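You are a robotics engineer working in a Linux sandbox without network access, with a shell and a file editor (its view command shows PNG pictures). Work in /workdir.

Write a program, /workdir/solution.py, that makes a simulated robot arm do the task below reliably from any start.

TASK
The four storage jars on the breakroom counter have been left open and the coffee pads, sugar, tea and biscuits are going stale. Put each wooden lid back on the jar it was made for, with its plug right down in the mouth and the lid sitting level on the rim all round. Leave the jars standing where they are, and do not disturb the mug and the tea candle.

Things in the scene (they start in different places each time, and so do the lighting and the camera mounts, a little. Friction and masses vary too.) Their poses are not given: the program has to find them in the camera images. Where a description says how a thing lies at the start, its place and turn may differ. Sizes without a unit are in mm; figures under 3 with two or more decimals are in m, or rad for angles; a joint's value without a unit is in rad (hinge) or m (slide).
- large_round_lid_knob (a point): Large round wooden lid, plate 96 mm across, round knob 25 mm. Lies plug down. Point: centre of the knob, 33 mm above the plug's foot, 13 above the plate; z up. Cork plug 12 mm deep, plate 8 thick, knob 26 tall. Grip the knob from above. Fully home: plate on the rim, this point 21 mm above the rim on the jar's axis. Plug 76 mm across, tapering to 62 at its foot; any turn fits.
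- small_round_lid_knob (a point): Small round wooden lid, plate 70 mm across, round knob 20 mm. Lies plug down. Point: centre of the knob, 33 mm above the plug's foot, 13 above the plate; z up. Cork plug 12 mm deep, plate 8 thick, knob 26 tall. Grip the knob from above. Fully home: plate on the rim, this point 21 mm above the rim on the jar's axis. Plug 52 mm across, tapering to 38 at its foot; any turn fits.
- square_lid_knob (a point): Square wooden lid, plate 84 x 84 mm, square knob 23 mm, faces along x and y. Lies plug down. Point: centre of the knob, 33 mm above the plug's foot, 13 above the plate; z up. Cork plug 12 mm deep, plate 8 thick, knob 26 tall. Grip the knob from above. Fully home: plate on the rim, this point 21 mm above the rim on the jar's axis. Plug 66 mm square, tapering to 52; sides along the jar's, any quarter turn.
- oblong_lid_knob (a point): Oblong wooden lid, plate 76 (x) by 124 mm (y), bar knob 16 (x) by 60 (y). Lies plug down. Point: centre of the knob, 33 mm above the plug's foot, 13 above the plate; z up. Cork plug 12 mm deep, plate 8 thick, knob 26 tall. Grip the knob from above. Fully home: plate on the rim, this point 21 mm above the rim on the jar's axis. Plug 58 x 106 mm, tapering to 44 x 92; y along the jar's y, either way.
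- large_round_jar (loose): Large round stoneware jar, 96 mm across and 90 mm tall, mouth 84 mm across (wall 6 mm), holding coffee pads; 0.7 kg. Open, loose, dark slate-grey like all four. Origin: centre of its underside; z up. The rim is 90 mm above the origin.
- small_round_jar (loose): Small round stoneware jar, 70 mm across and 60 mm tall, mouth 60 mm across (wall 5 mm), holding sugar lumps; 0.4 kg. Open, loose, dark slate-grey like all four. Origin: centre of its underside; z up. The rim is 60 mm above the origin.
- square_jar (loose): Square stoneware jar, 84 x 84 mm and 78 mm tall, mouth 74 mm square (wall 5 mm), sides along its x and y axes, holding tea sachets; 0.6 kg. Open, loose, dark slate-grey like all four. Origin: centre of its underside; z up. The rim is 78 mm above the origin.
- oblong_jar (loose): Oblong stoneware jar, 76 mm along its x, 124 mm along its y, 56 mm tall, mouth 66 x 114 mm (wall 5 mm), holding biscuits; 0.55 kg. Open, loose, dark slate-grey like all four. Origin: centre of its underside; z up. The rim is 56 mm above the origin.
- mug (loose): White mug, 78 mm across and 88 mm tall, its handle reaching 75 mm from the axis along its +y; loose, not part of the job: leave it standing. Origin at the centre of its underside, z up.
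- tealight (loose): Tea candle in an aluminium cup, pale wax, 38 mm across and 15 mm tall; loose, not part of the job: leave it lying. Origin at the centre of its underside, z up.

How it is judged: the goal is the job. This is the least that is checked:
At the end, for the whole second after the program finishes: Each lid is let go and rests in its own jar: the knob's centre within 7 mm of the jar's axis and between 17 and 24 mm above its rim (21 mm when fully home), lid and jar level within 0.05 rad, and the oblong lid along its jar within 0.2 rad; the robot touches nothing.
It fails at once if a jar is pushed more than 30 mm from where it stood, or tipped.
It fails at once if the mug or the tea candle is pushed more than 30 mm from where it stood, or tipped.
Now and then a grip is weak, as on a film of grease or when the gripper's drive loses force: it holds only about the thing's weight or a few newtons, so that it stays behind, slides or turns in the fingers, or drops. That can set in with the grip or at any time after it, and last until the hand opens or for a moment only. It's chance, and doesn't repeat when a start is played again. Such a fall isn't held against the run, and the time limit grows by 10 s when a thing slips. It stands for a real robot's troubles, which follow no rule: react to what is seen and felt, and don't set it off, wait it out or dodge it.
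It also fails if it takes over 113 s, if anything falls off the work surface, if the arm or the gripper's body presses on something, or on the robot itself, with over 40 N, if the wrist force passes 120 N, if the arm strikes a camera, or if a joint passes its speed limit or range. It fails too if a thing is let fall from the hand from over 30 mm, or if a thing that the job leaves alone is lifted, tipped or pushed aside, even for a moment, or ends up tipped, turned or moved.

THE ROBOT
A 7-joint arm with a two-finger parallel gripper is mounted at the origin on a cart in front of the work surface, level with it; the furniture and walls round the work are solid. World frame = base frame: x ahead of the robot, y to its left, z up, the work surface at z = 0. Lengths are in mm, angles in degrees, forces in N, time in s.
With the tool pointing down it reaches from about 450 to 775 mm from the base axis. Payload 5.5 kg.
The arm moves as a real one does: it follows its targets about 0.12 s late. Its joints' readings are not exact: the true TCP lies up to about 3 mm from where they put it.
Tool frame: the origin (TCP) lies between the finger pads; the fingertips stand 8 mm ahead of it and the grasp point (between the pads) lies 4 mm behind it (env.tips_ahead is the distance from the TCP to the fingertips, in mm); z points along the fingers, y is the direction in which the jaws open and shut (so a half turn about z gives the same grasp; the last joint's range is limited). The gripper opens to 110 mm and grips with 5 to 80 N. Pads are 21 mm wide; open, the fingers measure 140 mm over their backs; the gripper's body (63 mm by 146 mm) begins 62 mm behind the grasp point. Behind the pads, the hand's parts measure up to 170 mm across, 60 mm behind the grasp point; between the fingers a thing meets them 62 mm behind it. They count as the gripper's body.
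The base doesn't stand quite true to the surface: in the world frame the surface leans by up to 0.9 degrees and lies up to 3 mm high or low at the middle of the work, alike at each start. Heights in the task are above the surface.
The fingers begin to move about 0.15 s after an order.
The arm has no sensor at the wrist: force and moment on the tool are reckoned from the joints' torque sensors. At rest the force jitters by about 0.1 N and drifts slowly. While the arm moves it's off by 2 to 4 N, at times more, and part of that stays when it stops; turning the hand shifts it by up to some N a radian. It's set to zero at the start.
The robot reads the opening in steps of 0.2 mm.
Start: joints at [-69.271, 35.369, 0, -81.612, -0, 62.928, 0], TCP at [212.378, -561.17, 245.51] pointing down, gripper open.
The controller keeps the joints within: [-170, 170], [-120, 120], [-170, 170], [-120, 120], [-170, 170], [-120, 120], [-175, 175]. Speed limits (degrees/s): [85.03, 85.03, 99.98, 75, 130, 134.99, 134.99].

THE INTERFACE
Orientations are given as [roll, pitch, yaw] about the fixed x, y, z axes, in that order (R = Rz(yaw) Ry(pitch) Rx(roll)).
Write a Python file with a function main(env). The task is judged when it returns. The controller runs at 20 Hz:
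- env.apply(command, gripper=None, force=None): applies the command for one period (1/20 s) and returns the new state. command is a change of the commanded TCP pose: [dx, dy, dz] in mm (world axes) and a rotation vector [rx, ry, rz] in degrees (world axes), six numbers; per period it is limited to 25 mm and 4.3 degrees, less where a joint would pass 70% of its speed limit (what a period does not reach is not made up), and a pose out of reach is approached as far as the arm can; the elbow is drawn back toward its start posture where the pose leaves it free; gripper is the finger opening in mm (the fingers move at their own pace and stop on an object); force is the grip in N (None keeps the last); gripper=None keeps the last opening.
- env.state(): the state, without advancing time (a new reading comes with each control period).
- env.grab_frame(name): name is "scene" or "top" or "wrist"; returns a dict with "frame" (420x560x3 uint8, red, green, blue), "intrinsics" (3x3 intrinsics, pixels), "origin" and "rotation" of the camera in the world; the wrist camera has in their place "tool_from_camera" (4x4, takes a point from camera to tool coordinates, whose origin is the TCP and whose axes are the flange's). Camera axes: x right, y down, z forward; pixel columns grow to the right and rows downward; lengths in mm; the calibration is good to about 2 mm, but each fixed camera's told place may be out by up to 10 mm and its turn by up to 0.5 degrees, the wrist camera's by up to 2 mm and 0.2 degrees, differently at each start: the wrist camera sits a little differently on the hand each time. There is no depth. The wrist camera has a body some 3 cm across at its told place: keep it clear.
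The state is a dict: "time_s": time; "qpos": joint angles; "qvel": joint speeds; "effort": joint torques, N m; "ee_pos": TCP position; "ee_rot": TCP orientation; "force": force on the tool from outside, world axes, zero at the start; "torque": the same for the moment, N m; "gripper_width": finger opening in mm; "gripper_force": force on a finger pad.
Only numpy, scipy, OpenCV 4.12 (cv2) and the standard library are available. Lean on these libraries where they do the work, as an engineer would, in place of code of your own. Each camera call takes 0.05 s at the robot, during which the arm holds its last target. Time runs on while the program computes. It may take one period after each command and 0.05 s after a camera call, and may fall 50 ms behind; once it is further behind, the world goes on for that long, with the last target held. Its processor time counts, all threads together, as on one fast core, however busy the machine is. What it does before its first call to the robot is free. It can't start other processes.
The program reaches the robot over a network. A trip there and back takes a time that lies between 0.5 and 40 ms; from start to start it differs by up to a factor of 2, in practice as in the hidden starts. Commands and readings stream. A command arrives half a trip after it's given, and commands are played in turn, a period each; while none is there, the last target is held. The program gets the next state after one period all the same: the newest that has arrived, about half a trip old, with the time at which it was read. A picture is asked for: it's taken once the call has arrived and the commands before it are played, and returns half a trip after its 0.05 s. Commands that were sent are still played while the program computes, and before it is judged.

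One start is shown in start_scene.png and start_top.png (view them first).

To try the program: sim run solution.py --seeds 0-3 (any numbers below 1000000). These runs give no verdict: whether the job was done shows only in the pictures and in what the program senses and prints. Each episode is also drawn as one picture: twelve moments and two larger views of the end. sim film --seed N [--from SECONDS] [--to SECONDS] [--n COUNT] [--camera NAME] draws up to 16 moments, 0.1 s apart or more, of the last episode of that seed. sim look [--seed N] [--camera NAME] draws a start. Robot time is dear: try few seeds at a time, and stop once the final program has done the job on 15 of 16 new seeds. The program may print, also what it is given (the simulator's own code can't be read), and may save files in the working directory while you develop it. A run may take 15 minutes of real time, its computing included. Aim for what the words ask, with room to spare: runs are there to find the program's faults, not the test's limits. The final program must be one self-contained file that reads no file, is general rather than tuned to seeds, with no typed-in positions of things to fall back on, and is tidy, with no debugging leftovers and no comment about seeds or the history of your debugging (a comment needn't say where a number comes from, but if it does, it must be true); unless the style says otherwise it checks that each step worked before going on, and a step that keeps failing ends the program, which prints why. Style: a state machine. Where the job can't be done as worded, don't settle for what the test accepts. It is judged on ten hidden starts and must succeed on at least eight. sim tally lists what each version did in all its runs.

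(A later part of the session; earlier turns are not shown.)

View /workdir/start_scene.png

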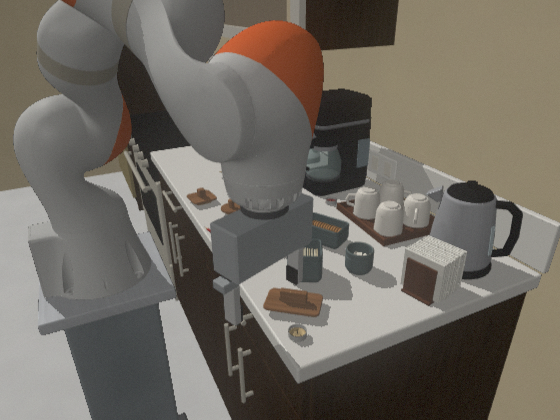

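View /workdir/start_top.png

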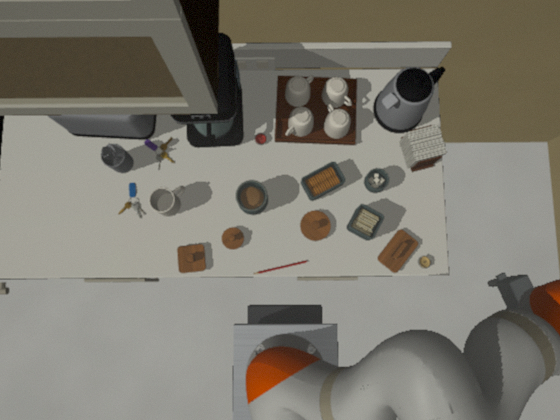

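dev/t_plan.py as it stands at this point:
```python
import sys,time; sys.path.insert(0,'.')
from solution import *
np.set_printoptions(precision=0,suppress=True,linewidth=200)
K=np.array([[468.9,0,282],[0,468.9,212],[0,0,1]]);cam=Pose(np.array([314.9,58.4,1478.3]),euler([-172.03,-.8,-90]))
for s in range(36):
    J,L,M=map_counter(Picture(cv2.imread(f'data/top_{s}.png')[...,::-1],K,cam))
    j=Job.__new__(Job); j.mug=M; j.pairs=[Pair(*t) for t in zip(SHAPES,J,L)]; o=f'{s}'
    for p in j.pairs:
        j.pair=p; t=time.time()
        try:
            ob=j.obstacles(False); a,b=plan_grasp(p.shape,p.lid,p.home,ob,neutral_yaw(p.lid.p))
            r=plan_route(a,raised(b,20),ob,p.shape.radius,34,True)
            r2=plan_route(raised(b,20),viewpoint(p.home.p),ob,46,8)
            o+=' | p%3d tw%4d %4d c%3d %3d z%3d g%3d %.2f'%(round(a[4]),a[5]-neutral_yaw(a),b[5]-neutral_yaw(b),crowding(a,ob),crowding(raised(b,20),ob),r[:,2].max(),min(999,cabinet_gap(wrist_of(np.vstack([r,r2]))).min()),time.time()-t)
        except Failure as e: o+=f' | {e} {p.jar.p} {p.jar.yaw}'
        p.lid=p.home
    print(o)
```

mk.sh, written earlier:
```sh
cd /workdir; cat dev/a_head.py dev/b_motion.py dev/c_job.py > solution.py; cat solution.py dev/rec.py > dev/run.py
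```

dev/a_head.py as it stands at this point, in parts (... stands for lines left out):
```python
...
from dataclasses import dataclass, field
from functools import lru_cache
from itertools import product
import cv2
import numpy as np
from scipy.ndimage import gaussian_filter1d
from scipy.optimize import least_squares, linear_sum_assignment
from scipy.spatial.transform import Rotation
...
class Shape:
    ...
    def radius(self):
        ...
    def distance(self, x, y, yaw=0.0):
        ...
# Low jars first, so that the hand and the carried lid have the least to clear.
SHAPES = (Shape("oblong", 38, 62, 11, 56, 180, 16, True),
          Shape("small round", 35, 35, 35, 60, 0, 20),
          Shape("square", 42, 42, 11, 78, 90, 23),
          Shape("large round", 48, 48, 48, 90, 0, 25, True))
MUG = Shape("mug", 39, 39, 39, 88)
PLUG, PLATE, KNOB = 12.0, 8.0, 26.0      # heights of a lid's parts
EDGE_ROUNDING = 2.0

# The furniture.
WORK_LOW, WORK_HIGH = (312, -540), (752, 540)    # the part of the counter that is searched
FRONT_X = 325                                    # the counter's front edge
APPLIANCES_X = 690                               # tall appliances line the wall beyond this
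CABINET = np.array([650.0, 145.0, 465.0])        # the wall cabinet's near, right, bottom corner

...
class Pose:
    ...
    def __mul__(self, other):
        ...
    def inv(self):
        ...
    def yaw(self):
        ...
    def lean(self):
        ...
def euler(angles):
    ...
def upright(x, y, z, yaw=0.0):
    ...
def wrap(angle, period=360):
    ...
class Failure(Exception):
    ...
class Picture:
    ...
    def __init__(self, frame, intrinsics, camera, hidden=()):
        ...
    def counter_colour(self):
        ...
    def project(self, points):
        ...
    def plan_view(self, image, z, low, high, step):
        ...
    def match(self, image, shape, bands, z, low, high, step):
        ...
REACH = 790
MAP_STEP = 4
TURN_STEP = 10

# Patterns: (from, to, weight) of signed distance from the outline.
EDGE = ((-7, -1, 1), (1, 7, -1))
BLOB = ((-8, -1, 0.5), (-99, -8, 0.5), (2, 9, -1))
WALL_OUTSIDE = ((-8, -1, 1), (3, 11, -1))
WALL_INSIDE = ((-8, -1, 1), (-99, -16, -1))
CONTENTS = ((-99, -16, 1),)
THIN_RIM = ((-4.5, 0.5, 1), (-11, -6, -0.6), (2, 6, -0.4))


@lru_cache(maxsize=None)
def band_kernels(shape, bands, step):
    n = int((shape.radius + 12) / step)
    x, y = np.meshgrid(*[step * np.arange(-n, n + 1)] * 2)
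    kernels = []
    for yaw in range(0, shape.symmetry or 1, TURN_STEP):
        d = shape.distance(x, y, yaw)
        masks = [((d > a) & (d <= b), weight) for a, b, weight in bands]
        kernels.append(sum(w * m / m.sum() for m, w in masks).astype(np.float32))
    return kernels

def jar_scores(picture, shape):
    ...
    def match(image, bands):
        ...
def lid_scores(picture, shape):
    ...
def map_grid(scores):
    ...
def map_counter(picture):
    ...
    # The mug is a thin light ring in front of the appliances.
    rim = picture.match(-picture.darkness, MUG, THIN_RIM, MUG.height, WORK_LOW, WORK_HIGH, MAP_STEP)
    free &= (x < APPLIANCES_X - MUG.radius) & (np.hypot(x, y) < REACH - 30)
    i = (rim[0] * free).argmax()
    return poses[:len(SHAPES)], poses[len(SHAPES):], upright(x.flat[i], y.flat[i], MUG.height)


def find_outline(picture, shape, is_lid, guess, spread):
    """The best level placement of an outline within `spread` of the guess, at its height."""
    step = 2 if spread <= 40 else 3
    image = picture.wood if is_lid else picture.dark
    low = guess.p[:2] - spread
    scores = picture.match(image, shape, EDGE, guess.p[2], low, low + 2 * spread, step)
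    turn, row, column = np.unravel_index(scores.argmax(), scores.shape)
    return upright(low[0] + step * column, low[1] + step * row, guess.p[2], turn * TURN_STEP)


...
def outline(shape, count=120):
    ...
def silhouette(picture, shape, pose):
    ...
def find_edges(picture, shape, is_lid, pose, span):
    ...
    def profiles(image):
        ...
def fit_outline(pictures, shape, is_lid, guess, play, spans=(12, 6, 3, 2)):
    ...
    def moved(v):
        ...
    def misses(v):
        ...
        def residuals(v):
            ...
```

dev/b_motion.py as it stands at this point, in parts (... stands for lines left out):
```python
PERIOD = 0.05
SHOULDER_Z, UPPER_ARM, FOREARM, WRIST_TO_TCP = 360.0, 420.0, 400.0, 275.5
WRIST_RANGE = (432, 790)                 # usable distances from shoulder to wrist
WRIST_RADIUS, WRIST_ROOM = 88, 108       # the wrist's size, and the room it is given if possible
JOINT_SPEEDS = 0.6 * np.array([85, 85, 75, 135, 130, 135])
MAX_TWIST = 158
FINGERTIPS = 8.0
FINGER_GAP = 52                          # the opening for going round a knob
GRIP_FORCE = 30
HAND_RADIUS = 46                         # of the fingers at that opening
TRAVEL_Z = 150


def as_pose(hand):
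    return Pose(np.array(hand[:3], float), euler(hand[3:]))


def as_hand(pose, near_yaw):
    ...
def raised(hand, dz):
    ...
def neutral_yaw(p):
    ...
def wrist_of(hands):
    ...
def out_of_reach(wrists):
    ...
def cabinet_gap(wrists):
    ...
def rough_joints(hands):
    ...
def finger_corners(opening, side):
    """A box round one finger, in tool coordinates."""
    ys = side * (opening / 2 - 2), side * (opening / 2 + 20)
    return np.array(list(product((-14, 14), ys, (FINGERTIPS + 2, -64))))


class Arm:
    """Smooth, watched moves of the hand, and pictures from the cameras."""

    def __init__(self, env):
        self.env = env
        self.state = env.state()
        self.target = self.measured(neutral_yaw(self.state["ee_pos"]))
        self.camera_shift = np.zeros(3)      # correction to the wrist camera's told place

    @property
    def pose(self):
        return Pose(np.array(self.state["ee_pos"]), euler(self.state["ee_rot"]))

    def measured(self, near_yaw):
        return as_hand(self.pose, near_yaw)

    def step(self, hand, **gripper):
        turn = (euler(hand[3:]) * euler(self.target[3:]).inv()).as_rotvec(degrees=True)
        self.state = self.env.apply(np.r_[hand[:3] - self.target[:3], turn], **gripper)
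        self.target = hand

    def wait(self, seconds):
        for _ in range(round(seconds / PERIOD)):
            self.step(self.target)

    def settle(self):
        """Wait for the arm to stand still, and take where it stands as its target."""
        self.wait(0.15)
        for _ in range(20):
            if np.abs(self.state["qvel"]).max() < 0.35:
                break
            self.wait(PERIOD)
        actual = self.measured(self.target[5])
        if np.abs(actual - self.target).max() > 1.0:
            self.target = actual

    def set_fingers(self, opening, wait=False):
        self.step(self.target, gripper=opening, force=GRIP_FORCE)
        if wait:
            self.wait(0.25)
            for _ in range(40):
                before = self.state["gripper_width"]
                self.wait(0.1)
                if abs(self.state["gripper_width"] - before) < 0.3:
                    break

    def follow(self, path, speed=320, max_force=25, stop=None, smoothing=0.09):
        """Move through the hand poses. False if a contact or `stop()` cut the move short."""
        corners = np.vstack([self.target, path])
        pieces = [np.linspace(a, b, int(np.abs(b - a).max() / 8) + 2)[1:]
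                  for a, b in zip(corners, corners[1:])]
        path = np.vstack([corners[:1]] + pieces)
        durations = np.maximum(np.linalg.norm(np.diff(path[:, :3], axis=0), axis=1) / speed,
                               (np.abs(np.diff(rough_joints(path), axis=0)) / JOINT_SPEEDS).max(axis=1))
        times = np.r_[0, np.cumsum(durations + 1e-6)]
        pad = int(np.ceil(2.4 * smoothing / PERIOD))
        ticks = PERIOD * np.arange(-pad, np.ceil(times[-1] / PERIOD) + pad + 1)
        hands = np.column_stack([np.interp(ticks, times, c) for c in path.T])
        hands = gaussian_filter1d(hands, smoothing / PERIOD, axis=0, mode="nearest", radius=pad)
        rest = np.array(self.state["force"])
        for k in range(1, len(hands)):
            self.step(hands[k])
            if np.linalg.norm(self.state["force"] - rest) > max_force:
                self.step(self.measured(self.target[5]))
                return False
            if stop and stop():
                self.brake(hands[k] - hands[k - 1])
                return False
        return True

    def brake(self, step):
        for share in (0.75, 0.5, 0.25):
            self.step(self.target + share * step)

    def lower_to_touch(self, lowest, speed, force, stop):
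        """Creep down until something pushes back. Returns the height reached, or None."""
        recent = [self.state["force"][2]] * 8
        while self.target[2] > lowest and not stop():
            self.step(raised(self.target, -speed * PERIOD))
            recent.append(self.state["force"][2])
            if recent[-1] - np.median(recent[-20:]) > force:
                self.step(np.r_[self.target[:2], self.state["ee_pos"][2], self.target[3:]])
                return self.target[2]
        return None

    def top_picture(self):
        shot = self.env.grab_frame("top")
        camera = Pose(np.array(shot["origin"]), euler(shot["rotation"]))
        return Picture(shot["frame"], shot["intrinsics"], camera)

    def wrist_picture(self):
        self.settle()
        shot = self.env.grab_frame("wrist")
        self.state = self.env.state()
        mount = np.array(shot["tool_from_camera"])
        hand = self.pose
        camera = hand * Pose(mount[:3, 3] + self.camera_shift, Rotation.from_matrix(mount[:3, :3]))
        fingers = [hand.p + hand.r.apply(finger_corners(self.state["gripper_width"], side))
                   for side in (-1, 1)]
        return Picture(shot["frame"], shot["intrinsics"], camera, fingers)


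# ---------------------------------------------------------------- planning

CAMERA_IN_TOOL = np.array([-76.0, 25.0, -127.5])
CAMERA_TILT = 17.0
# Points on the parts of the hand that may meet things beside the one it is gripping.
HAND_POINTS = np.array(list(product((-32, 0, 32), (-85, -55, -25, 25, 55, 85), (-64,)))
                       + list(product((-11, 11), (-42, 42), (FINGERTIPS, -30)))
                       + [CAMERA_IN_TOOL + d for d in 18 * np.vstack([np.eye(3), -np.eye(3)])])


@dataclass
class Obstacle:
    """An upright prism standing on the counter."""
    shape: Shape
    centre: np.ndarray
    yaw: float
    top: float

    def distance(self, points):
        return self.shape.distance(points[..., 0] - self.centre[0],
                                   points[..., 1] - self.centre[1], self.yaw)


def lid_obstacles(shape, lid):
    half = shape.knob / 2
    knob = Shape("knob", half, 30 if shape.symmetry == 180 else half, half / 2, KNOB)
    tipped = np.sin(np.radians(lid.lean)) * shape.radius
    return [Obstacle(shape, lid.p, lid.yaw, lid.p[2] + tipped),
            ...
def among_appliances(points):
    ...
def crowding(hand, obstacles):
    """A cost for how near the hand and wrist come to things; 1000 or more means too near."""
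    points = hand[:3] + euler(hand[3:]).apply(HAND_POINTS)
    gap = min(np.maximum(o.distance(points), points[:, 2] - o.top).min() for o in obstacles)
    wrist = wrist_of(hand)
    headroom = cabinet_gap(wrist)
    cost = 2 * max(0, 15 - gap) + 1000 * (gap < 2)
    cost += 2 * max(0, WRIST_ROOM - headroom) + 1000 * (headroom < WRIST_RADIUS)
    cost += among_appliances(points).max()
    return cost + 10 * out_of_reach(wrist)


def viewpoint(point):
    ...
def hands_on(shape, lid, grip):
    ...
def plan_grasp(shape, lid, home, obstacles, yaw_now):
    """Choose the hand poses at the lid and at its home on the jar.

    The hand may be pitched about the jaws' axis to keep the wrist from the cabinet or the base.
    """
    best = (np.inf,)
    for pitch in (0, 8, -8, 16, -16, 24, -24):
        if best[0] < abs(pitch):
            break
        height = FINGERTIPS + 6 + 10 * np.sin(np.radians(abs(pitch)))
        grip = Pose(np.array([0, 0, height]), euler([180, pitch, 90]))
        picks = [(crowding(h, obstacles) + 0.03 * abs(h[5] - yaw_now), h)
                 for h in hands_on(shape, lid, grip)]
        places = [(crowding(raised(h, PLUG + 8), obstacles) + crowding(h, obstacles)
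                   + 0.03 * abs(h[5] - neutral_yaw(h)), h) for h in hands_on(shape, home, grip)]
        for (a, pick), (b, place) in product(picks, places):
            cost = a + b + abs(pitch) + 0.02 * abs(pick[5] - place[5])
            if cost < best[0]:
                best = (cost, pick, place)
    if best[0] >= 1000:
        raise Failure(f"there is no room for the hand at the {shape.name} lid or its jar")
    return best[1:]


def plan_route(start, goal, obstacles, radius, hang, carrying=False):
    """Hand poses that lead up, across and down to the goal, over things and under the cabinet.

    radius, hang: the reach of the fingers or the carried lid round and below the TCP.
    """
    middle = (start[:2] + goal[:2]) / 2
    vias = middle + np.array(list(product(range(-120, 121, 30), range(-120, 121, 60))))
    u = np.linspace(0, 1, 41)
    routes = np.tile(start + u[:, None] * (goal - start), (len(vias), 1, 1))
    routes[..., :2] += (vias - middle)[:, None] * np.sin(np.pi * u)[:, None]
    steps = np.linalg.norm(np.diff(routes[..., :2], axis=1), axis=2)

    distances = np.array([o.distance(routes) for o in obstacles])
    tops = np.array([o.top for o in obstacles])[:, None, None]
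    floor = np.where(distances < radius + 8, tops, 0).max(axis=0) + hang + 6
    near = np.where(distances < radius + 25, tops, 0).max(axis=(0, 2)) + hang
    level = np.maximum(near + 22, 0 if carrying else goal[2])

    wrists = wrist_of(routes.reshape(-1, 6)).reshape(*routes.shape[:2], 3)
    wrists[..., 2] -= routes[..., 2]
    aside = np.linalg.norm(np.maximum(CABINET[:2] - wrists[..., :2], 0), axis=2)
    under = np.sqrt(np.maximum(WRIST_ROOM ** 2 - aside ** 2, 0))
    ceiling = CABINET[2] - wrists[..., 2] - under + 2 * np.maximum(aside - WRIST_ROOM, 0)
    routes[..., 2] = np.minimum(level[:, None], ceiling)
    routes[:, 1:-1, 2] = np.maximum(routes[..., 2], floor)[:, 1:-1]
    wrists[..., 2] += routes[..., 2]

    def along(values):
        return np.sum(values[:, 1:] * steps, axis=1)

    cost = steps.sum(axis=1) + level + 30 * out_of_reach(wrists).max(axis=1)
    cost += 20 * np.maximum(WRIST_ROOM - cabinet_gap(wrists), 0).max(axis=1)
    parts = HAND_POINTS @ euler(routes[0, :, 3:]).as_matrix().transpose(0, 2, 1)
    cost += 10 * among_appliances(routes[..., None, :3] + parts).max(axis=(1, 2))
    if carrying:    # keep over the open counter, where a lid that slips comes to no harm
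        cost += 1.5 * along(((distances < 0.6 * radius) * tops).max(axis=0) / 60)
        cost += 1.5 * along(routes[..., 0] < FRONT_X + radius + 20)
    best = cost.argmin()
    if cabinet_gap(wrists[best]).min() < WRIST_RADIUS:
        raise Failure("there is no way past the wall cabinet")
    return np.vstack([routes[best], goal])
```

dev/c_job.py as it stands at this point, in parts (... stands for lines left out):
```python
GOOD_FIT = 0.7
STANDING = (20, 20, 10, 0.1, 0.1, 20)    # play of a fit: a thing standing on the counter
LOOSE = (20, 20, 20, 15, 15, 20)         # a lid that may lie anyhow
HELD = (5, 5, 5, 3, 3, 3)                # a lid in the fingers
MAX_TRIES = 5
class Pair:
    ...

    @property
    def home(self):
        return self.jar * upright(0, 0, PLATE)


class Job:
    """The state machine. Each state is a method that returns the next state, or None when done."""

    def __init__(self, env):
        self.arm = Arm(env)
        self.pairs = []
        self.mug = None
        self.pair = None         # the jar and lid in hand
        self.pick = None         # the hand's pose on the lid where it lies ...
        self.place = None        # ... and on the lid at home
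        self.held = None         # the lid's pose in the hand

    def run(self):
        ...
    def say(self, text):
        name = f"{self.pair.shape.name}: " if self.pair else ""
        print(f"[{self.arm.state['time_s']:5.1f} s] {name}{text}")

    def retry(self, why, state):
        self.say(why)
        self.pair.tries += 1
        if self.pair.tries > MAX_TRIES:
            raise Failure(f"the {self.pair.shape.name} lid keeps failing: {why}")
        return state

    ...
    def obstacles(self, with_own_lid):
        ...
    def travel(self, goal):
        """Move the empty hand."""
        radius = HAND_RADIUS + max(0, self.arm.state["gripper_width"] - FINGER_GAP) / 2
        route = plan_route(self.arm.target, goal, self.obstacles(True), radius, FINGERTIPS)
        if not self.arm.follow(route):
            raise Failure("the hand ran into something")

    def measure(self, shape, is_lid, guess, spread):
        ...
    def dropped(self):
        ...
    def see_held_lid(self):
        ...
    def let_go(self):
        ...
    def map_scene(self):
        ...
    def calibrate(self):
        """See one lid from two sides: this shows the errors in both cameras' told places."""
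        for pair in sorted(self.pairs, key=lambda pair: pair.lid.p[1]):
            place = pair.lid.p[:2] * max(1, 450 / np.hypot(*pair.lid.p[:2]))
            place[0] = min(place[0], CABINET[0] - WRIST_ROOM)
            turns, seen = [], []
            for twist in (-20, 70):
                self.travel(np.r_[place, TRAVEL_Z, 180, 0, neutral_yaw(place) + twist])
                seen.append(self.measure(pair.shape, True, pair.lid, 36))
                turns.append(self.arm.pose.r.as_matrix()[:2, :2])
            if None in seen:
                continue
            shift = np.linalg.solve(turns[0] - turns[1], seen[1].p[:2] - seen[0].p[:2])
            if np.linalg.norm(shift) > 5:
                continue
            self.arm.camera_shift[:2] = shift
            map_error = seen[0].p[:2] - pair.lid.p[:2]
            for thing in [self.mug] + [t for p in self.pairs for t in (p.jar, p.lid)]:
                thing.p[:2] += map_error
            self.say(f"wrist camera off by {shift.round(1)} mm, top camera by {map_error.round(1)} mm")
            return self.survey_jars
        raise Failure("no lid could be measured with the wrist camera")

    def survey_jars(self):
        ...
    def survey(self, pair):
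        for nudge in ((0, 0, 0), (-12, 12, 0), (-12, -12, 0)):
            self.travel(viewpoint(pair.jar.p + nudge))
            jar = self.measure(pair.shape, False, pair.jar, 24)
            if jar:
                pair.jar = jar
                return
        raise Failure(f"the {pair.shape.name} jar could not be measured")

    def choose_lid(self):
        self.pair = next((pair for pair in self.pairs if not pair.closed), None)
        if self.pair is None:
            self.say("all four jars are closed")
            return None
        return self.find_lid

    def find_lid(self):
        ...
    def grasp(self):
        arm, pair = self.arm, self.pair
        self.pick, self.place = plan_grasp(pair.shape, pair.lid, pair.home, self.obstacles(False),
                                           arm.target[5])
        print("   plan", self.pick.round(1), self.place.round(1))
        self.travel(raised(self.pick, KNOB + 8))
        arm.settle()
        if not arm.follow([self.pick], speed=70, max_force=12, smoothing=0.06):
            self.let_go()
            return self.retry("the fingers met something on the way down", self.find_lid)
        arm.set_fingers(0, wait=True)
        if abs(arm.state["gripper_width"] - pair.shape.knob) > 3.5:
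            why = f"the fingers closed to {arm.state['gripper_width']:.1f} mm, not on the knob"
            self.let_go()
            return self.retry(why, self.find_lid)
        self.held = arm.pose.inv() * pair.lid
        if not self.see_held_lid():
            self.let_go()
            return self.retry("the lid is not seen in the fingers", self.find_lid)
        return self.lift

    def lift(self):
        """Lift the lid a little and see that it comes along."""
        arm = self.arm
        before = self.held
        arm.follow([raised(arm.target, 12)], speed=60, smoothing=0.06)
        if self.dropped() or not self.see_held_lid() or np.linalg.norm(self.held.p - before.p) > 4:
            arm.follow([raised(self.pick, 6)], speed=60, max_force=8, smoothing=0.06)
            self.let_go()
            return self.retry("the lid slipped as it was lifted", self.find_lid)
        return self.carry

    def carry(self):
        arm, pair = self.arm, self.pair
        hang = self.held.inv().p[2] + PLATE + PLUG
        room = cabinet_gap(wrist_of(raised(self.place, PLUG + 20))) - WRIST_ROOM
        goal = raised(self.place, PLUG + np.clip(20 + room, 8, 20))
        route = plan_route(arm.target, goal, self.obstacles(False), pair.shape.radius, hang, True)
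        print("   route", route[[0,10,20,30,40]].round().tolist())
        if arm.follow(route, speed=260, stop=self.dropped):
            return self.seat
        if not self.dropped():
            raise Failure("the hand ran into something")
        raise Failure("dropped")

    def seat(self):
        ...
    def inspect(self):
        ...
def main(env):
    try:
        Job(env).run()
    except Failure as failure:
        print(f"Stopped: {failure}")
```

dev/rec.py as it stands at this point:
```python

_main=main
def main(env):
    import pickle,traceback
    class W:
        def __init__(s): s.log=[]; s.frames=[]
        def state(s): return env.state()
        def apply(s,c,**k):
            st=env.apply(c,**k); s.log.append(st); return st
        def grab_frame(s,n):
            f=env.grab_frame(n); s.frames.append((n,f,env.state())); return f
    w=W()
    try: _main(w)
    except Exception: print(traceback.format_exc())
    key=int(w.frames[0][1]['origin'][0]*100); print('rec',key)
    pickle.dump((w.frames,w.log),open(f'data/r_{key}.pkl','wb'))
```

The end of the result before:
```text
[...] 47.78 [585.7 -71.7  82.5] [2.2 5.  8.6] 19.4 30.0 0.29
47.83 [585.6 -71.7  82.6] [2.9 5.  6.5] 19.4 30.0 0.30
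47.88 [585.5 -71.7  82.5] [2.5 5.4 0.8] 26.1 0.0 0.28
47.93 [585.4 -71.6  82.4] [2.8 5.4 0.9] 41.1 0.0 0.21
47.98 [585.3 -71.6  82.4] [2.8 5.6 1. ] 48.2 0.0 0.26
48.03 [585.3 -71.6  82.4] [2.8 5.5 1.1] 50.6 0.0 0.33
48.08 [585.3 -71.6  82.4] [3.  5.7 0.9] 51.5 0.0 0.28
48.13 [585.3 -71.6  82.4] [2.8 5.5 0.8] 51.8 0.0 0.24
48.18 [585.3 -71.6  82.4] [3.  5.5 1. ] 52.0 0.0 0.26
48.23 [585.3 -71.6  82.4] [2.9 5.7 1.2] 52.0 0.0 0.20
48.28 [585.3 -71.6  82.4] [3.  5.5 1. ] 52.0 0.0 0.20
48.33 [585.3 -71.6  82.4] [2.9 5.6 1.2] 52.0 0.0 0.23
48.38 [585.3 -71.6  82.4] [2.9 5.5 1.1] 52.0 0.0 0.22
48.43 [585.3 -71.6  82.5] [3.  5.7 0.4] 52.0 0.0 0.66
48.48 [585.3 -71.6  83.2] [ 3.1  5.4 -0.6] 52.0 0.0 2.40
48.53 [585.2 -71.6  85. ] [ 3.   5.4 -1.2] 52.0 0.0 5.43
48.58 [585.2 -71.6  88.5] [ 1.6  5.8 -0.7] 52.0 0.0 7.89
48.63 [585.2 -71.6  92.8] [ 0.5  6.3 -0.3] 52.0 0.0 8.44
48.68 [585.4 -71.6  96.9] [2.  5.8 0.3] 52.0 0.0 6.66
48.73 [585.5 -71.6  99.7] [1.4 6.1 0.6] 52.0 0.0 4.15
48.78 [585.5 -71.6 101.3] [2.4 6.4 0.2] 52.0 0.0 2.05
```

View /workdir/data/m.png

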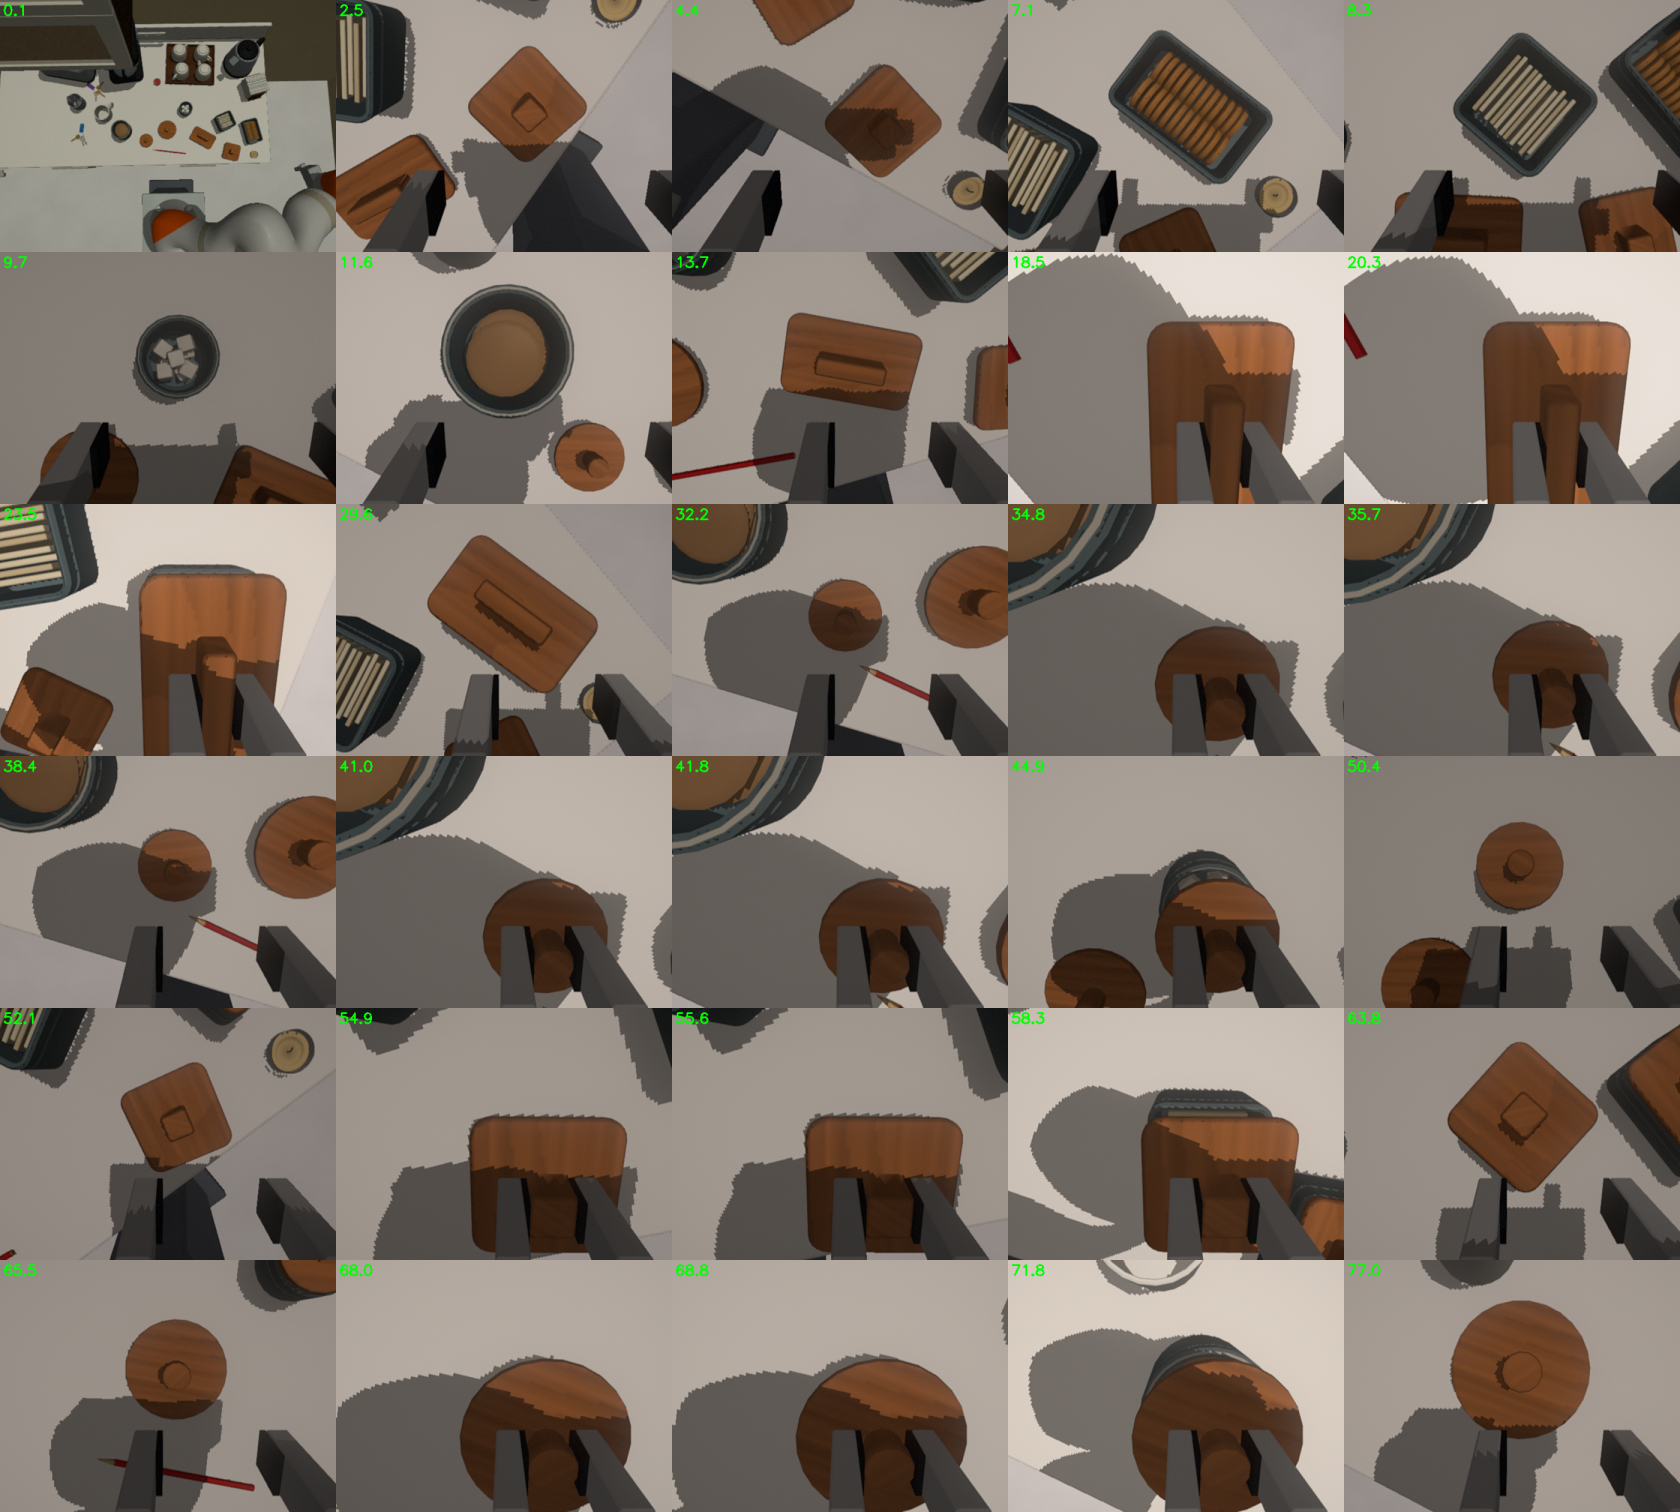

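```bash
cd /workdir; python3 - <<'E'
s=open('dev/a_head.py').read()
s=s.replace('''def find_outline(picture, shape, is_lid, guess, spread):
    """The best level placement of an outline within `spread` of the guess, at its height."""
    step = 2 if spread <= 40 else 3
    image = picture.wood if is_lid else picture.dark
''','''def lid_sites(picture, shape, count=5):
    """The places in a top camera picture that look most like this lid, best first."""
    scores = lid_scores(picture, shape).max(axis=0)
    x, y = map_grid(scores)
    scores[np.hypot(x, y) > REACH] = -1
    sites = []
    while len(sites) < count and scores.max() > 0.3:
        i = scores.argmax()
        sites.append(np.array([x.flat[i], y.flat[i]], float))
        scores[np.hypot(x - x.flat[i], y - y.flat[i]) < 60] = -1
    return sites


def find_outline(picture, shape, is_lid, guess, spread, step=2, image=None):
    """The best level placement of an outline within `spread` of the guess, at its height."""
    if image is None:
        image = picture.wood if is_lid else picture.dark
''')
s+='''

def fit_fallen_lid(pictures, shape, near, other_lids):
    """Poses, with their support, that a lid lying anyhow near this point may have; best first."""
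    first = pictures[0]
    wood = first.wood.copy()
    for other, pose in other_lids:
        cv2.fillConvexPoly(wood, silhouette(first, other, pose)[0].astype(np.int32), 0)
    fits = []
    for z in (22, 50, 75, 100):
        rough = find_outline(first, shape, True, upright(*near, z), 90, step=3, image=wood)
        for tip in ((0, 0), (25, 0), (-25, 0), (0, 25), (0, -25)):
            guess = rough * Pose(np.zeros(3), euler([*tip, 0]))
            fits.append(fit_outline([first], shape, True, guess, LOOSE, spans=(24, 10, 4)))
    fits.sort(key=lambda fit: -fit[1])
    fits = [fit_outline(pictures, shape, True, pose, LOOSE) for pose, _ in fits[:8]]
    return sorted(fits, key=lambda fit: -fit[1])
'''
s=s.replace('''THIN_RIM = ((-4.5, 0.5, 1), (-11, -6, -0.6), (2, 6, -0.4))
''','''THIN_RIM = ((-4.5, 0.5, 1), (-11, -6, -0.6), (2, 6, -0.4))

# The play that an outline fit has along and about the thing's axes.
STANDING = (20, 20, 10, 0.1, 0.1, 20)    # a thing that stands level
LOOSE = (30, 30, 30, 30, 30, 30)         # a lid that may lie anyhow
HELD = (5, 5, 5, 3, 3, 3)                # a lid in the fingers
GOOD_FIT = 0.7
''')
open('dev/a_head.py','w').write(s)

s=open('dev/b_motion.py').read()
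s=s.replace('''        self.wait(0.15)
        for _ in range(20):
            if np.abs(self.state["qvel"]).max() < 0.35:
                break
            self.wait(PERIOD)
        actual = self.measured(self.target[5])
        if np.abs(actual - self.target).max() > 1.0:
''','''        self.wait(0.1)
        for _ in range(20):
            before = self.measured(self.target[5])
            self.wait(PERIOD)
            actual = self.measured(self.target[5])
            if np.abs(actual - before).max() < 0.06:
                break
        if np.abs(actual - self.target).max() > 1.0:
''').replace("Wait for the arm to stand still, and take where it stands as its target.","Wait for the hand to stand still. If it fell short, take where it is as the target.")
s=s.replace("FINGER_GAP = 52 ","FINGER_GAP = 44 ").replace("HAND_RADIUS = 46 ","HAND_RADIUS = 40 ").replace("(-42, 42)","(-37, 37)")
s=s.replace('''    top: float

''','''    top: float
    hollow: bool = False

''').replace('''                                   points[..., 1] - self.centre[1], self.yaw)
''','''                                   points[..., 1] - self.centre[1], self.yaw)

    def gap(self, points):
        aside = self.distance(points)
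        if self.hollow:
            aside = np.maximum(aside, -aside - WALL)
        return np.maximum(aside, points[:, 2] - self.top).min()
''').replace("min(np.maximum(o.distance(points), points[:, 2] - o.top).min() for o in obstacles)","min(o.gap(points) for o in obstacles)")
s=s.replace('''        picks = [(crowding(h, obstacles) + 0.03 * abs(h[5] - yaw_now), h)
''','''        picks = [(crowding(h, obstacles) + 0.03 * abs(h[5] - yaw_now) + 0.5 * abs(h[3] - 180), h)
''')
a=s.index("    distances = np.array([o.distance(routes)"); b=s.index("    wrists = wrist_of(routes.reshape")
s=s[:a]+'''    distances = np.array([o.distance(routes) for o in obstacles])
    tops = np.array([o.top for o in obstacles])[:, None, None]

    def highest_within(reach):
        return np.where(distances < reach, tops, SMALL_THINGS).max(axis=0)

    floor = highest_within(radius + 8) + hang + 6
    wanted = np.maximum(highest_within(radius + 25) + hang + 20, highest_within(110) - 25)
    if carrying:    # stay low, rising in ramps where something must be cleared
        way = np.column_stack([np.zeros(len(vias)), np.cumsum(steps, axis=1)])
        wanted = (wanted[:, None] - np.abs(way[:, None] - way[..., None])).max(axis=2)
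    else:
        wanted = np.maximum(wanted.max(axis=1, keepdims=True), max(goal[2], CLEAR_Z))

'''+s[b:]
s=s.replace("np.minimum(level[:, None], ceiling)","np.minimum(wanted, ceiling)").replace("steps.sum(axis=1) + level + 30","steps.sum(axis=1) + wanted.max(axis=1) + 30")
s=s.replace("TRAVEL_Z = 150\n","TRAVEL_Z = 150                           # the TCP's height for looking at things\nCLEAR_Z = 120                            # the least at which the empty hand crosses the counter\n")
s=s.replace("CAMERA_TILT = 17.0\n","CAMERA_TILT = 17.0\nSMALL_THINGS = 22        # things that are not mapped, such as the candle, reach no higher\n")
open('dev/b_motion.py','w').write(s)
s=open('dev/a_head.py').read()
s=s.replace("EDGE_ROUNDING = 2.0\n","WALL = 6.0                               # the thickest jar wall\nEDGE_ROUNDING = 2.0\n")
open('dev/a_head.py','w').write(s)
E
cat > dev/c_job.py <<'E'


# ---------------------------------------------------------------- the job

MAX_TRIES = 5


@dataclass
class Pair:
    shape: Shape
    jar: Pose
    lid: Pose
    closed: bool = False
    tries: int = 0

    @property
    def home(self):
        return self.jar * upright(0, 0, PLATE)

    def turn_to_home(self, lid):
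        return wrap(self.jar.yaw - lid.yaw, self.shape.symmetry) if self.shape.symmetry else 0.0

    def is_home(self, lid):
        offset = lid.p - self.home.p
        return np.hypot(*offset[:2]) < 4.5 and abs(offset[2]) < 3 and abs(self.turn_to_home(lid)) < 6


class Job:
    """The state machine. Each state is a method that returns the next state, or None when done.

    map_scene > calibrate > survey_jars, then for each lid
    choose_lid > find_lid > grasp > lift > carry > align > seat > inspect.
    A lid that has fallen leads to find_fallen_lid, one that sits badly in the hand to put_back.
    """

    def __init__(self, env):
        self.arm = Arm(env)
        self.parked = self.arm.target        # out of the top camera's way
        self.pairs = []
        self.mug = None
        self.map_error = np.zeros(2)         # what to add to a place found by the top camera
        self.level = Rotation.identity()     # the counter's lean
        self.heights = []                    # points measured on the counter's surface
        self.pair = None                     # the jar and lid being dealt with
        self.pick = None                     # the hand's pose on the lid where it lies ...
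        self.place = None                    # ... and on the lid at home
        self.held = None                     # the lid's pose in the hand

    def run(self):
        state = self.map_scene
        while state:
            state = state()

    # ---- helpers

    def say(self, text):
        name = f"{self.pair.shape.name} lid: " if self.pair else ""
        print(f"[{self.arm.state['time_s']:5.1f} s] {name}{text}")

    def retry(self, why, state):
        self.say(why)
        self.pair.tries += 1
        if self.pair.tries > MAX_TRIES:
            raise Failure(f"the {self.pair.shape.name} lid keeps failing: {why}")
        return state

    def obstacles(self, with_own_lid):
        with_handle = Shape("mug", 75, 75, 75, MUG.height)
        found = [Obstacle(with_handle, self.mug.p, 0, MUG.height)]
        for pair in self.pairs:
            found.append(Obstacle(pair.shape, pair.jar.p, pair.jar.yaw, pair.jar.p[2], hollow=True))
            if with_own_lid or pair is not self.pair:
                found += lid_obstacles(pair.shape, pair.lid)
        return found

    def travel(self, goal):
        """Move the empty hand."""
        radius = HAND_RADIUS + max(0, self.arm.state["gripper_width"] - FINGER_GAP) / 2
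        route = plan_route(self.arm.target, goal, self.obstacles(True), radius, FINGERTIPS)
        if not self.arm.follow(route):
            raise Failure("the hand ran into something")

    def transport(self, goal):
        """Move the hand with the lid in it. False if the lid drops on the way."""
        arm, radius = self.arm, self.pair.shape.radius
        lid = arm.pose * self.held
        hang = arm.pose.p[2] - lid.p[2] + PLATE + PLUG + radius * np.sin(np.radians(lid.lean))
        route = plan_route(arm.target, goal, self.obstacles(False), radius, hang, carrying=True)
        if not arm.follow(route, speed=240, stop=self.dropped) and not self.dropped():
            raise Failure("the hand or the lid ran into something")
        return not self.dropped()

    def measure(self, shape, is_lid, guess, spread):
        """Measure a level thing from where the hand is. None if it is not near the guess."""
        picture = self.arm.wrist_picture()
        rough = find_outline(picture, shape, is_lid, guess, spread)
        rough.r = self.level * rough.r
        pose, support = fit_outline([picture], shape, is_lid, rough, STANDING)
        return pose if support > GOOD_FIT and abs(pose.p[2] - guess.p[2]) < 13 else None

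    def survey(self, pair):
        for nudge in ((0, 0, 0), (-12, 12, 0), (-12, -12, 0)):
            self.travel(viewpoint(pair.jar.p + nudge))
            jar = self.measure(pair.shape, False, pair.jar, 24)
            if jar:
                pair.jar = jar
                return
        raise Failure(f"the {pair.shape.name} jar could not be measured")

    def look_for_fallen_lid(self, near):
        """Look round a point from two sides. Returns the lid's pose, or None."""
        shape = self.pair.shape
        others = [(p.shape, p.lid) for p in self.pairs if p is not self.pair]
        across = np.array([-near[1], near[0]]) / np.hypot(*near)
        pictures = []
        for side in (-15, 45):
            self.travel(raised(viewpoint(np.r_[near + side * across, 50]), 15))
            pictures.append(self.arm.wrist_picture())
        for lid, support in fit_fallen_lid(pictures, shape, near, others):
            is_other = any(np.linalg.norm(lid.p - other.p) < 15 for _, other in others)
            is_contents = any(np.hypot(*(lid.p - p.jar.p)[:2]) < 20 and lid.p[2] < p.jar.p[2] - 12
                              for p in self.pairs)
            if support > 0.55 and lid.p[2] > 8 and lid.lean < 50 and not (is_other or is_contents):
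                return lid
        return None

    def dropped(self):
        return self.arm.state["gripper_width"] < self.pair.shape.knob - 5

    def see_held_lid(self):
        """Update the lid's pose in the hand. False if it can't be seen there."""
        picture = self.arm.wrist_picture()
        for slid in (0, 8, 16):
            guess = self.arm.pose * self.held * upright(0, 0, -slid)
            lid, support = fit_outline([picture], self.pair.shape, True, guess, HELD)
            if support > GOOD_FIT:
                self.held = self.arm.pose.inv() * lid
                return not self.dropped()
        return False

    def backed_off(self, hand, distance):
        """The hand pose moved away from the lid along the knob's axis."""
        return hand + np.r_[self.pair.lid.r.apply([0, 0, distance]), 0, 0, 0]

    def let_go(self):
        """Open the fingers and draw them back clear of the knob."""
        self.arm.set_fingers(FINGER_GAP, wait=True)
        self.arm.follow([self.backed_off(self.arm.target, KNOB - 6)], speed=120, smoothing=0.05)

    def lost_lid(self, why):
        """The lid has left the fingers: it will be somewhere under the hand."""
        self.pair.lid = upright(*self.arm.pose.p[:2], PLUG + PLATE)
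        self.arm.set_fingers(FINGER_GAP, wait=True)
        return self.retry(why, self.find_fallen_lid)

    # ---- states

    def map_scene(self):
        for _ in range(3):
            try:
                jars, lids, self.mug = map_counter(self.arm.top_picture())
            except Failure as failure:
                problem = failure
                continue
            self.pairs = [Pair(*things) for things in zip(SHAPES, jars, lids)]
            return self.calibrate
        raise problem

    def calibrate(self):
        """See one lid from two sides: this shows the errors in both cameras' told places."""
        for pair in sorted(self.pairs, key=lambda pair: pair.lid.p[1]):
            place = pair.lid.p[:2] * max(1, WRIST_RANGE[0] / np.hypot(*pair.lid.p[:2]))
            place[0] = min(place[0], CABINET[0] - WRIST_ROOM)
            turns, seen = [], []
            for twist in (45, -45):
                self.travel(np.r_[place, TRAVEL_Z, 180, 0, neutral_yaw(place) + twist])
                seen.append(self.measure(pair.shape, True, pair.lid, 36))
                turns.append(self.arm.pose.r.as_matrix()[:2, :2])
            if not all(seen):
                continue
            shift = np.linalg.solve(turns[0] - turns[1], seen[1].p[:2] - seen[0].p[:2])
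            if np.linalg.norm(shift) > 5:
                continue
            self.arm.camera_shift[:2] = shift
            self.map_error = seen[0].p[:2] - pair.lid.p[:2]
            self.heights.append(seen[0].p - [0, 0, PLUG + PLATE])
            for thing in [self.mug] + [t for p in self.pairs for t in (p.jar, p.lid)]:
                thing.p[:2] += self.map_error
            return self.survey_jars
        raise Failure("no lid could be measured with the wrist camera")

    def survey_jars(self):
        """Measure every jar, and from their heights the counter's lean."""
        for pair in sorted(self.pairs, key=lambda pair: pair.jar.p[1]):
            self.survey(pair)
            self.heights.append(pair.jar.p - [0, 0, pair.shape.height])
        points = self.heights - np.mean(self.heights, axis=0)
        xy = points[:, :2]
        slope = np.linalg.solve(xy.T @ xy + 100 ** 2 * np.eye(2), xy.T @ points[:, 2])
        self.level = Rotation.from_rotvec([slope[1], -slope[0], 0])
        for pair in self.pairs:
            pair.jar.r = self.level * euler([0, 0, pair.jar.yaw])
        self.arm.set_fingers(FINGER_GAP)
        self.say(f"jars measured; the counter leans by {np.degrees(np.hypot(*slope)):.1f} degrees")
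        return self.choose_lid

    def choose_lid(self):
        self.pair = next((pair for pair in self.pairs if not pair.closed), None)
        if self.pair is None:
            self.say("all four jars are closed")
            return None
        return self.find_lid

    def find_lid(self):
        pair = self.pair
        self.travel(viewpoint(pair.lid.p))
        lid = self.measure(pair.shape, True, pair.lid, 36) if pair.lid.lean < 4 else None
        if lid is None:
            return self.find_fallen_lid
        pair.lid = lid
        return self.grasp

    def find_fallen_lid(self):
        """Look where the lid was last known to be, then wherever the top camera suggests."""
        pair = self.pair
        lid = self.look_for_fallen_lid(pair.lid.p[:2])
        if lid is None:
            self.travel(self.parked)
            sites = [s + self.map_error for s in lid_sites(self.arm.top_picture(), pair.shape)]
            others = [p.lid.p[:2] for p in self.pairs if p is not pair]
            sites = [s for s in sites if np.linalg.norm(others - s, axis=1).min() > 35]
            lid = next(filter(None, map(self.look_for_fallen_lid, sites[:3])), None)
        if lid is None:
            raise Failure(f"the {pair.shape.name} lid can't be found lying knob up")
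        pair.lid = lid
        self.say(f"found at {lid.p.round()} mm, leaning by {lid.lean:.0f} degrees")
        return self.inspect if pair.is_home(lid) and lid.lean < 2.5 else self.grasp

    def grasp(self):
        arm, pair = self.arm, self.pair
        self.pick, self.place = plan_grasp(pair.shape, pair.lid, pair.home, self.obstacles(False),
                                           arm.target[5])
        self.travel(self.backed_off(self.pick, KNOB + 6))
        arm.settle()
        if not arm.follow([self.pick], speed=60, max_force=10, smoothing=0.06):
            self.let_go()
            return self.retry("the fingers met something on the way down", self.find_fallen_lid)
        arm.set_fingers(0, wait=True)
        width = arm.state["gripper_width"]
        self.held = arm.pose.inv() * pair.lid
        if abs(width - pair.shape.knob) > 3.5 or not self.see_held_lid():
            self.let_go()
            return self.retry(f"not properly gripped, fingers at {width:.1f} mm", self.find_fallen_lid)
        return self.lift

    def lift(self):
        """Lift the lid a little and see that it comes along."""
        arm, before = self.arm, self.held
        arm.follow([raised(arm.target, 12)], speed=60, smoothing=0.06)
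        if self.see_held_lid() and np.linalg.norm(self.held.p - before.p) < 4:
            return self.carry
        if not self.dropped():
            arm.follow([raised(self.pick, 6)], speed=40, max_force=8, smoothing=0.06)
        self.let_go()
        return self.retry("slipped as it was lifted", self.find_lid)

    def carry(self):
        room = cabinet_gap(wrist_of(raised(self.place, PLUG + 18))) - WRIST_ROOM
        if not self.transport(raised(self.place, PLUG + np.clip(18 + room, 8, 18))):
            return self.lost_lid("dropped on the way")
        return self.align

    def align(self):
        """Over the jar: see how the lid sits in the hand and correct the hand's goal for that."""
        arm, pair = self.arm, self.pair
        seen = self.see_held_lid()
        if self.dropped():
            return self.lost_lid("dropped over the jar")
        lid = arm.pose * self.held
        if not seen or lid.lean > 6:
            return self.retry("has turned in the fingers", self.put_back)
        self.place = arm.target + [0, 0, 0, 0, 0, pair.turn_to_home(lid)]
        self.place[:3] += pair.home.p - (as_pose(self.place) * self.held).p
        return self.seat

    def seat(self):
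        """Lower the plug into the mouth until the plate is felt to rest on the rim."""
        arm, pair = self.arm, self.pair
        above = np.r_[self.place[:2], max(arm.target[2] - 4, self.place[2] + PLUG + 3), self.place[3:]]
        if arm.follow([above, raised(self.place, 4)], speed=40, max_force=8, stop=self.dropped,
                      smoothing=0.06):
            arm.lower_to_touch(self.place[2] - 8, speed=7, force=4, stop=self.dropped)
        as_expected = abs(arm.target[2] - self.place[2]) < 3
        if not (as_expected or self.dropped()):
            if self.see_held_lid() and (arm.pose * self.held).p[2] > pair.home.p[2] + 4:
                arm.follow([above], speed=60, smoothing=0.06)
                return self.retry("does not go into the mouth", self.put_back)
        pair.lid = pair.home
        self.let_go()
        return self.inspect

    def put_back(self):
        """Set the lid down where it was taken from, and measure the jar afresh."""
        arm, pair = self.arm, self.pair
        if not self.transport(raised(self.pick, 30)):
            return self.lost_lid("dropped on the way back")
        arm.lower_to_touch(self.pick[2] - 4, speed=15, force=4, stop=self.dropped)
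        self.let_go()
        if np.hypot(*(pair.lid.p - pair.jar.p)[:2]) > 2 * pair.shape.half_x:
            self.survey(pair)
        return self.find_lid

    def inspect(self):
        pair = self.pair
        self.travel(viewpoint(pair.home.p))
        lid = self.measure(pair.shape, True, pair.home, 16)
        if lid is None or not pair.is_home(lid):
            return self.retry("is not sitting on its jar", self.find_fallen_lid)
        pair.closed = True
        self.say(f"on its jar, {(lid.p - pair.home.p).round(1)} mm from dead centre")
        return self.choose_lid


def main(env):
    try:
        Job(env).run()
    except Failure as failure:
        print(f"Stopped: {failure}")
E
python3 - <<'E'
s=open('/workdir/dev/rec.py').read()
s=s.replace("    w=W()\n","""    w=W()
    global fit_outline
    _f=fit_outline; sup=[]
    def fit_outline(p,sh,l,g,play,**k):
        r=_f(p,sh,l,g,play,**k)
        if play is not LOOSE: sup.append('%s%s%.2f'%('H' if play is HELD else 'L' if l else 'J',sh.name[:2],r[1]))
        elif len(p)>1: print('     loose',r[0].p.round(1),r[0].r.apply([0,0,1]).round(2),round(r[1],2))
        return r
    _l=Arm.lower_to_touch
    def lt(s,lowest,**k):
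        r=_l(s,lowest,**k); print('     touch %.1f'%(s.target[2]-lowest-8),'pitch %.0f twist %.0f'%(s.target[4],s.target[5]-neutral_yaw(s.target)),s.target[:3].round(),'q7 %.0f'%s.state['qpos'][6],s.camera_shift.round(1)); return r
    Arm.lower_to_touch=lt
""").replace("print('rec',key)","print('rec',key,' '.join(sup)); q=np.abs([s['qpos'] for s in w.log]).max(0); print(q.round())")
open('/workdir/dev/rec.py','w').write(s)
E
sh dev/mk.sh; python3 dev/t_plan.py | awk 'length>200 || /room|way/' | head; time sim run dev/run.py --seeds 7,20,17
```

```text
seed 7: stopped at 123.01 s: out of time (123.01 s, 1.27 s of it while the program computed)
  peaks (forces smoothed over 0.04 s; joint_speed as a share of its limit): {'wrist_N': 54.74, 'joint_speed': 0.63}
  printed:
    [ 10.0 s] jars measured; the counter leans by 0.3 degrees
         touch 1.3 pitch 24 twist -34 [639. 129.  82.] q7 37 [-1.1 -0.2  0. ]
    [ 22.3 s] oblong lid: on its jar, [0.1 0.6 0.1] mm from dead centre
         touch 0.3 pitch 0 twist -1 [599.  15.  82.] q7 3 [-1.1 -0.2  0. ]
    [ 34.7 s] small round lid: on its jar, [1.3 0.2 0.1] mm from dead centre
    [ 41.2 s] square lid: slipped as it was lifted
         touch -1.1 pitch -8 twist 7 [ 566. -281.  107.] q7 -6 [-1.1 -0.2  0. ]
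    [ 52.2 s] square lid: on its jar, [ 0.9 -1.1  0.2] mm from dead centre
    [ 61.5 s] large round lid: does not go into the mouth
         touch -5.3 pitch 0 twist -8 [492. -56.  34.] q7 10 [-1.1 -0.2  0. ]
    [ 78.9 s] large round lid: does not go into the mouth
         touch -5.8 pitch 0 twist -9 [491. -55.  34.] q7 10 [-1.1 -0.2  0. ]
    [ 96.6 s] large round lid: does not go into the mouth
         touch -5.8 pitch 0 twist -8 [491. -55.  34.] q7 10 [-1.1 -0.2  0. ]
    [114.2 s] large round lid: does not go into the mouth
         touch -5.8 pitch 0 twist -9 [491. -55.  34.] q7 11 [-1.1 -0.2  0. ]
seed 20: ran (61.76 s, 0.76 s of it while the program computed)
  peaks (forces smoothed over 0.04 s; joint_speed as a share of its limit): {'wrist_N': 15.51, 'joint_speed': 0.59}
  printed:
    [ 12.1 s] jars measured; the counter leans by 0.8 degrees
         touch -0.8 pitch 1 twist -23 [ 604. -163.   82.] q7 22 [-1.1  0.2  0. ]
    [ 25.4 s] oblong lid: on its jar, [ 0.7  0.1 -0.4] mm from dead centre
         touch 0.1 pitch 1 twist 8 [ 544. -417.   87.] q7 -8 [-1.1  0.2  0. ]
    [ 37.0 s] small round lid: on its jar, [ 1.2 -0.6  0.2] mm from dead centre
         touch -0.7 pitch 8 twist 25 [629. 103. 102.] q7 -24 [-1.1  0.2  0. ]
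    [ 49.3 s] square lid: on its jar, [ 1.  -0.4 -0. ] mm from dead centre
         touch -0.7 pitch 1 twist -1 [ 489. -268.  117.] q7 -0 [-1.1  0.2  0. ]
    [ 60.4 s] large round lid: on its jar, [ 0.6 -0.4 -0.3] mm from dead centre
    [ 60.4 s] all four jars are closed
    rec 31867 Lsm0.99 Lsm0.97 Jsm0.98 Jla0.59 Jla0.57 Jla0.99 Job0.82 Jsq0.99 Lob1.00 Hob0.96 Hob0.96 Hob0.89 Lob1.00 Lsm0.98 Hsm1.00 Hsm1.00 Hsm0.94 Lsm1.00 Lsq0.97 Hsq0.95 Hsq0.95 Hsq0.95 Lsq0.99 Lla0.97 Hla0.96 Hla0.99 Hla0.86 Lla1.00
    [ 69.  57.  21. 116.  16.  63.  42.]
seed 17: ran (59.52 s, 0.94 s of it while the program computed)
  peaks (forces smoothed over 0.04 s; joint_speed as a share of its limit): {'wrist_N': 17.42, 'joint_speed': 0.6}
  printed:
    [ 12.2 s] jars measured; the counter leans by 0.6 degrees
         touch -1.2 pitch 1 twist -43 [ 632. -248.   83.] q7 43 [ 0.5 -0.1  0. ]
    [ 25.3 s] oblong lid: on its jar, [ 0.4 -0.1  0.1] mm from dead centre
         touch 0.7 pitch 0 twist 5 [ 443. -312.   88.] q7 -4 [ 0.5 -0.1  0. ]
    [ 36.0 s] small round lid: on its jar, [ 1.  -1.  -0.1] mm from dead centre
         touch -0.8 pitch -0 twist 23 [599. -17. 102.] q7 -20 [ 0.5 -0.1  0. ]
    [ 46.9 s] square lid: on its jar, [ 1.  -0.6  0.2] mm from dead centre
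         touch -0.5 pitch 8 twist 8 [580. 239. 112.] q7 -8 [ 0.5 -0.1  0. ]
    [ 58.1 s] large round lid: on its jar, [ 0.9  0.2 -0.4] mm from dead centre
    [ 58.1 s] all four jars are closed
    rec 30665 Lsm0.97 Lsm0.96 Jsm1.00 Job0.89 Jsq0.99 Jla0.44 Jla0.51 Jla0.97 Lob1.00 Hob0.93 Hob0.95 Hob0.95 Lob0.87 Lsm0.98 Hsm0.97 Hsm1.00 Hsm0.97 Lsm1.00 Lsq1.00 Hsq0.94 Hsq0.94 Hsq0.94 Lsq0.95 Lla1.00 Hla1.00 Hla0.99 Hla0.92 Lla1.00
    [ 69.  57.  25. 116.  25.  63.  98.]
seed 7 drawn, picture: /workdir/pics/film_6_7.png
seed 17 drawn, picture: /workdir/pics/film_6_17.png
seed 20 drawn, picture: /workdir/pics/film_6_20.png
3 run

real	4m27.976s
user	0m0.040s
sys	0m0.027s
```

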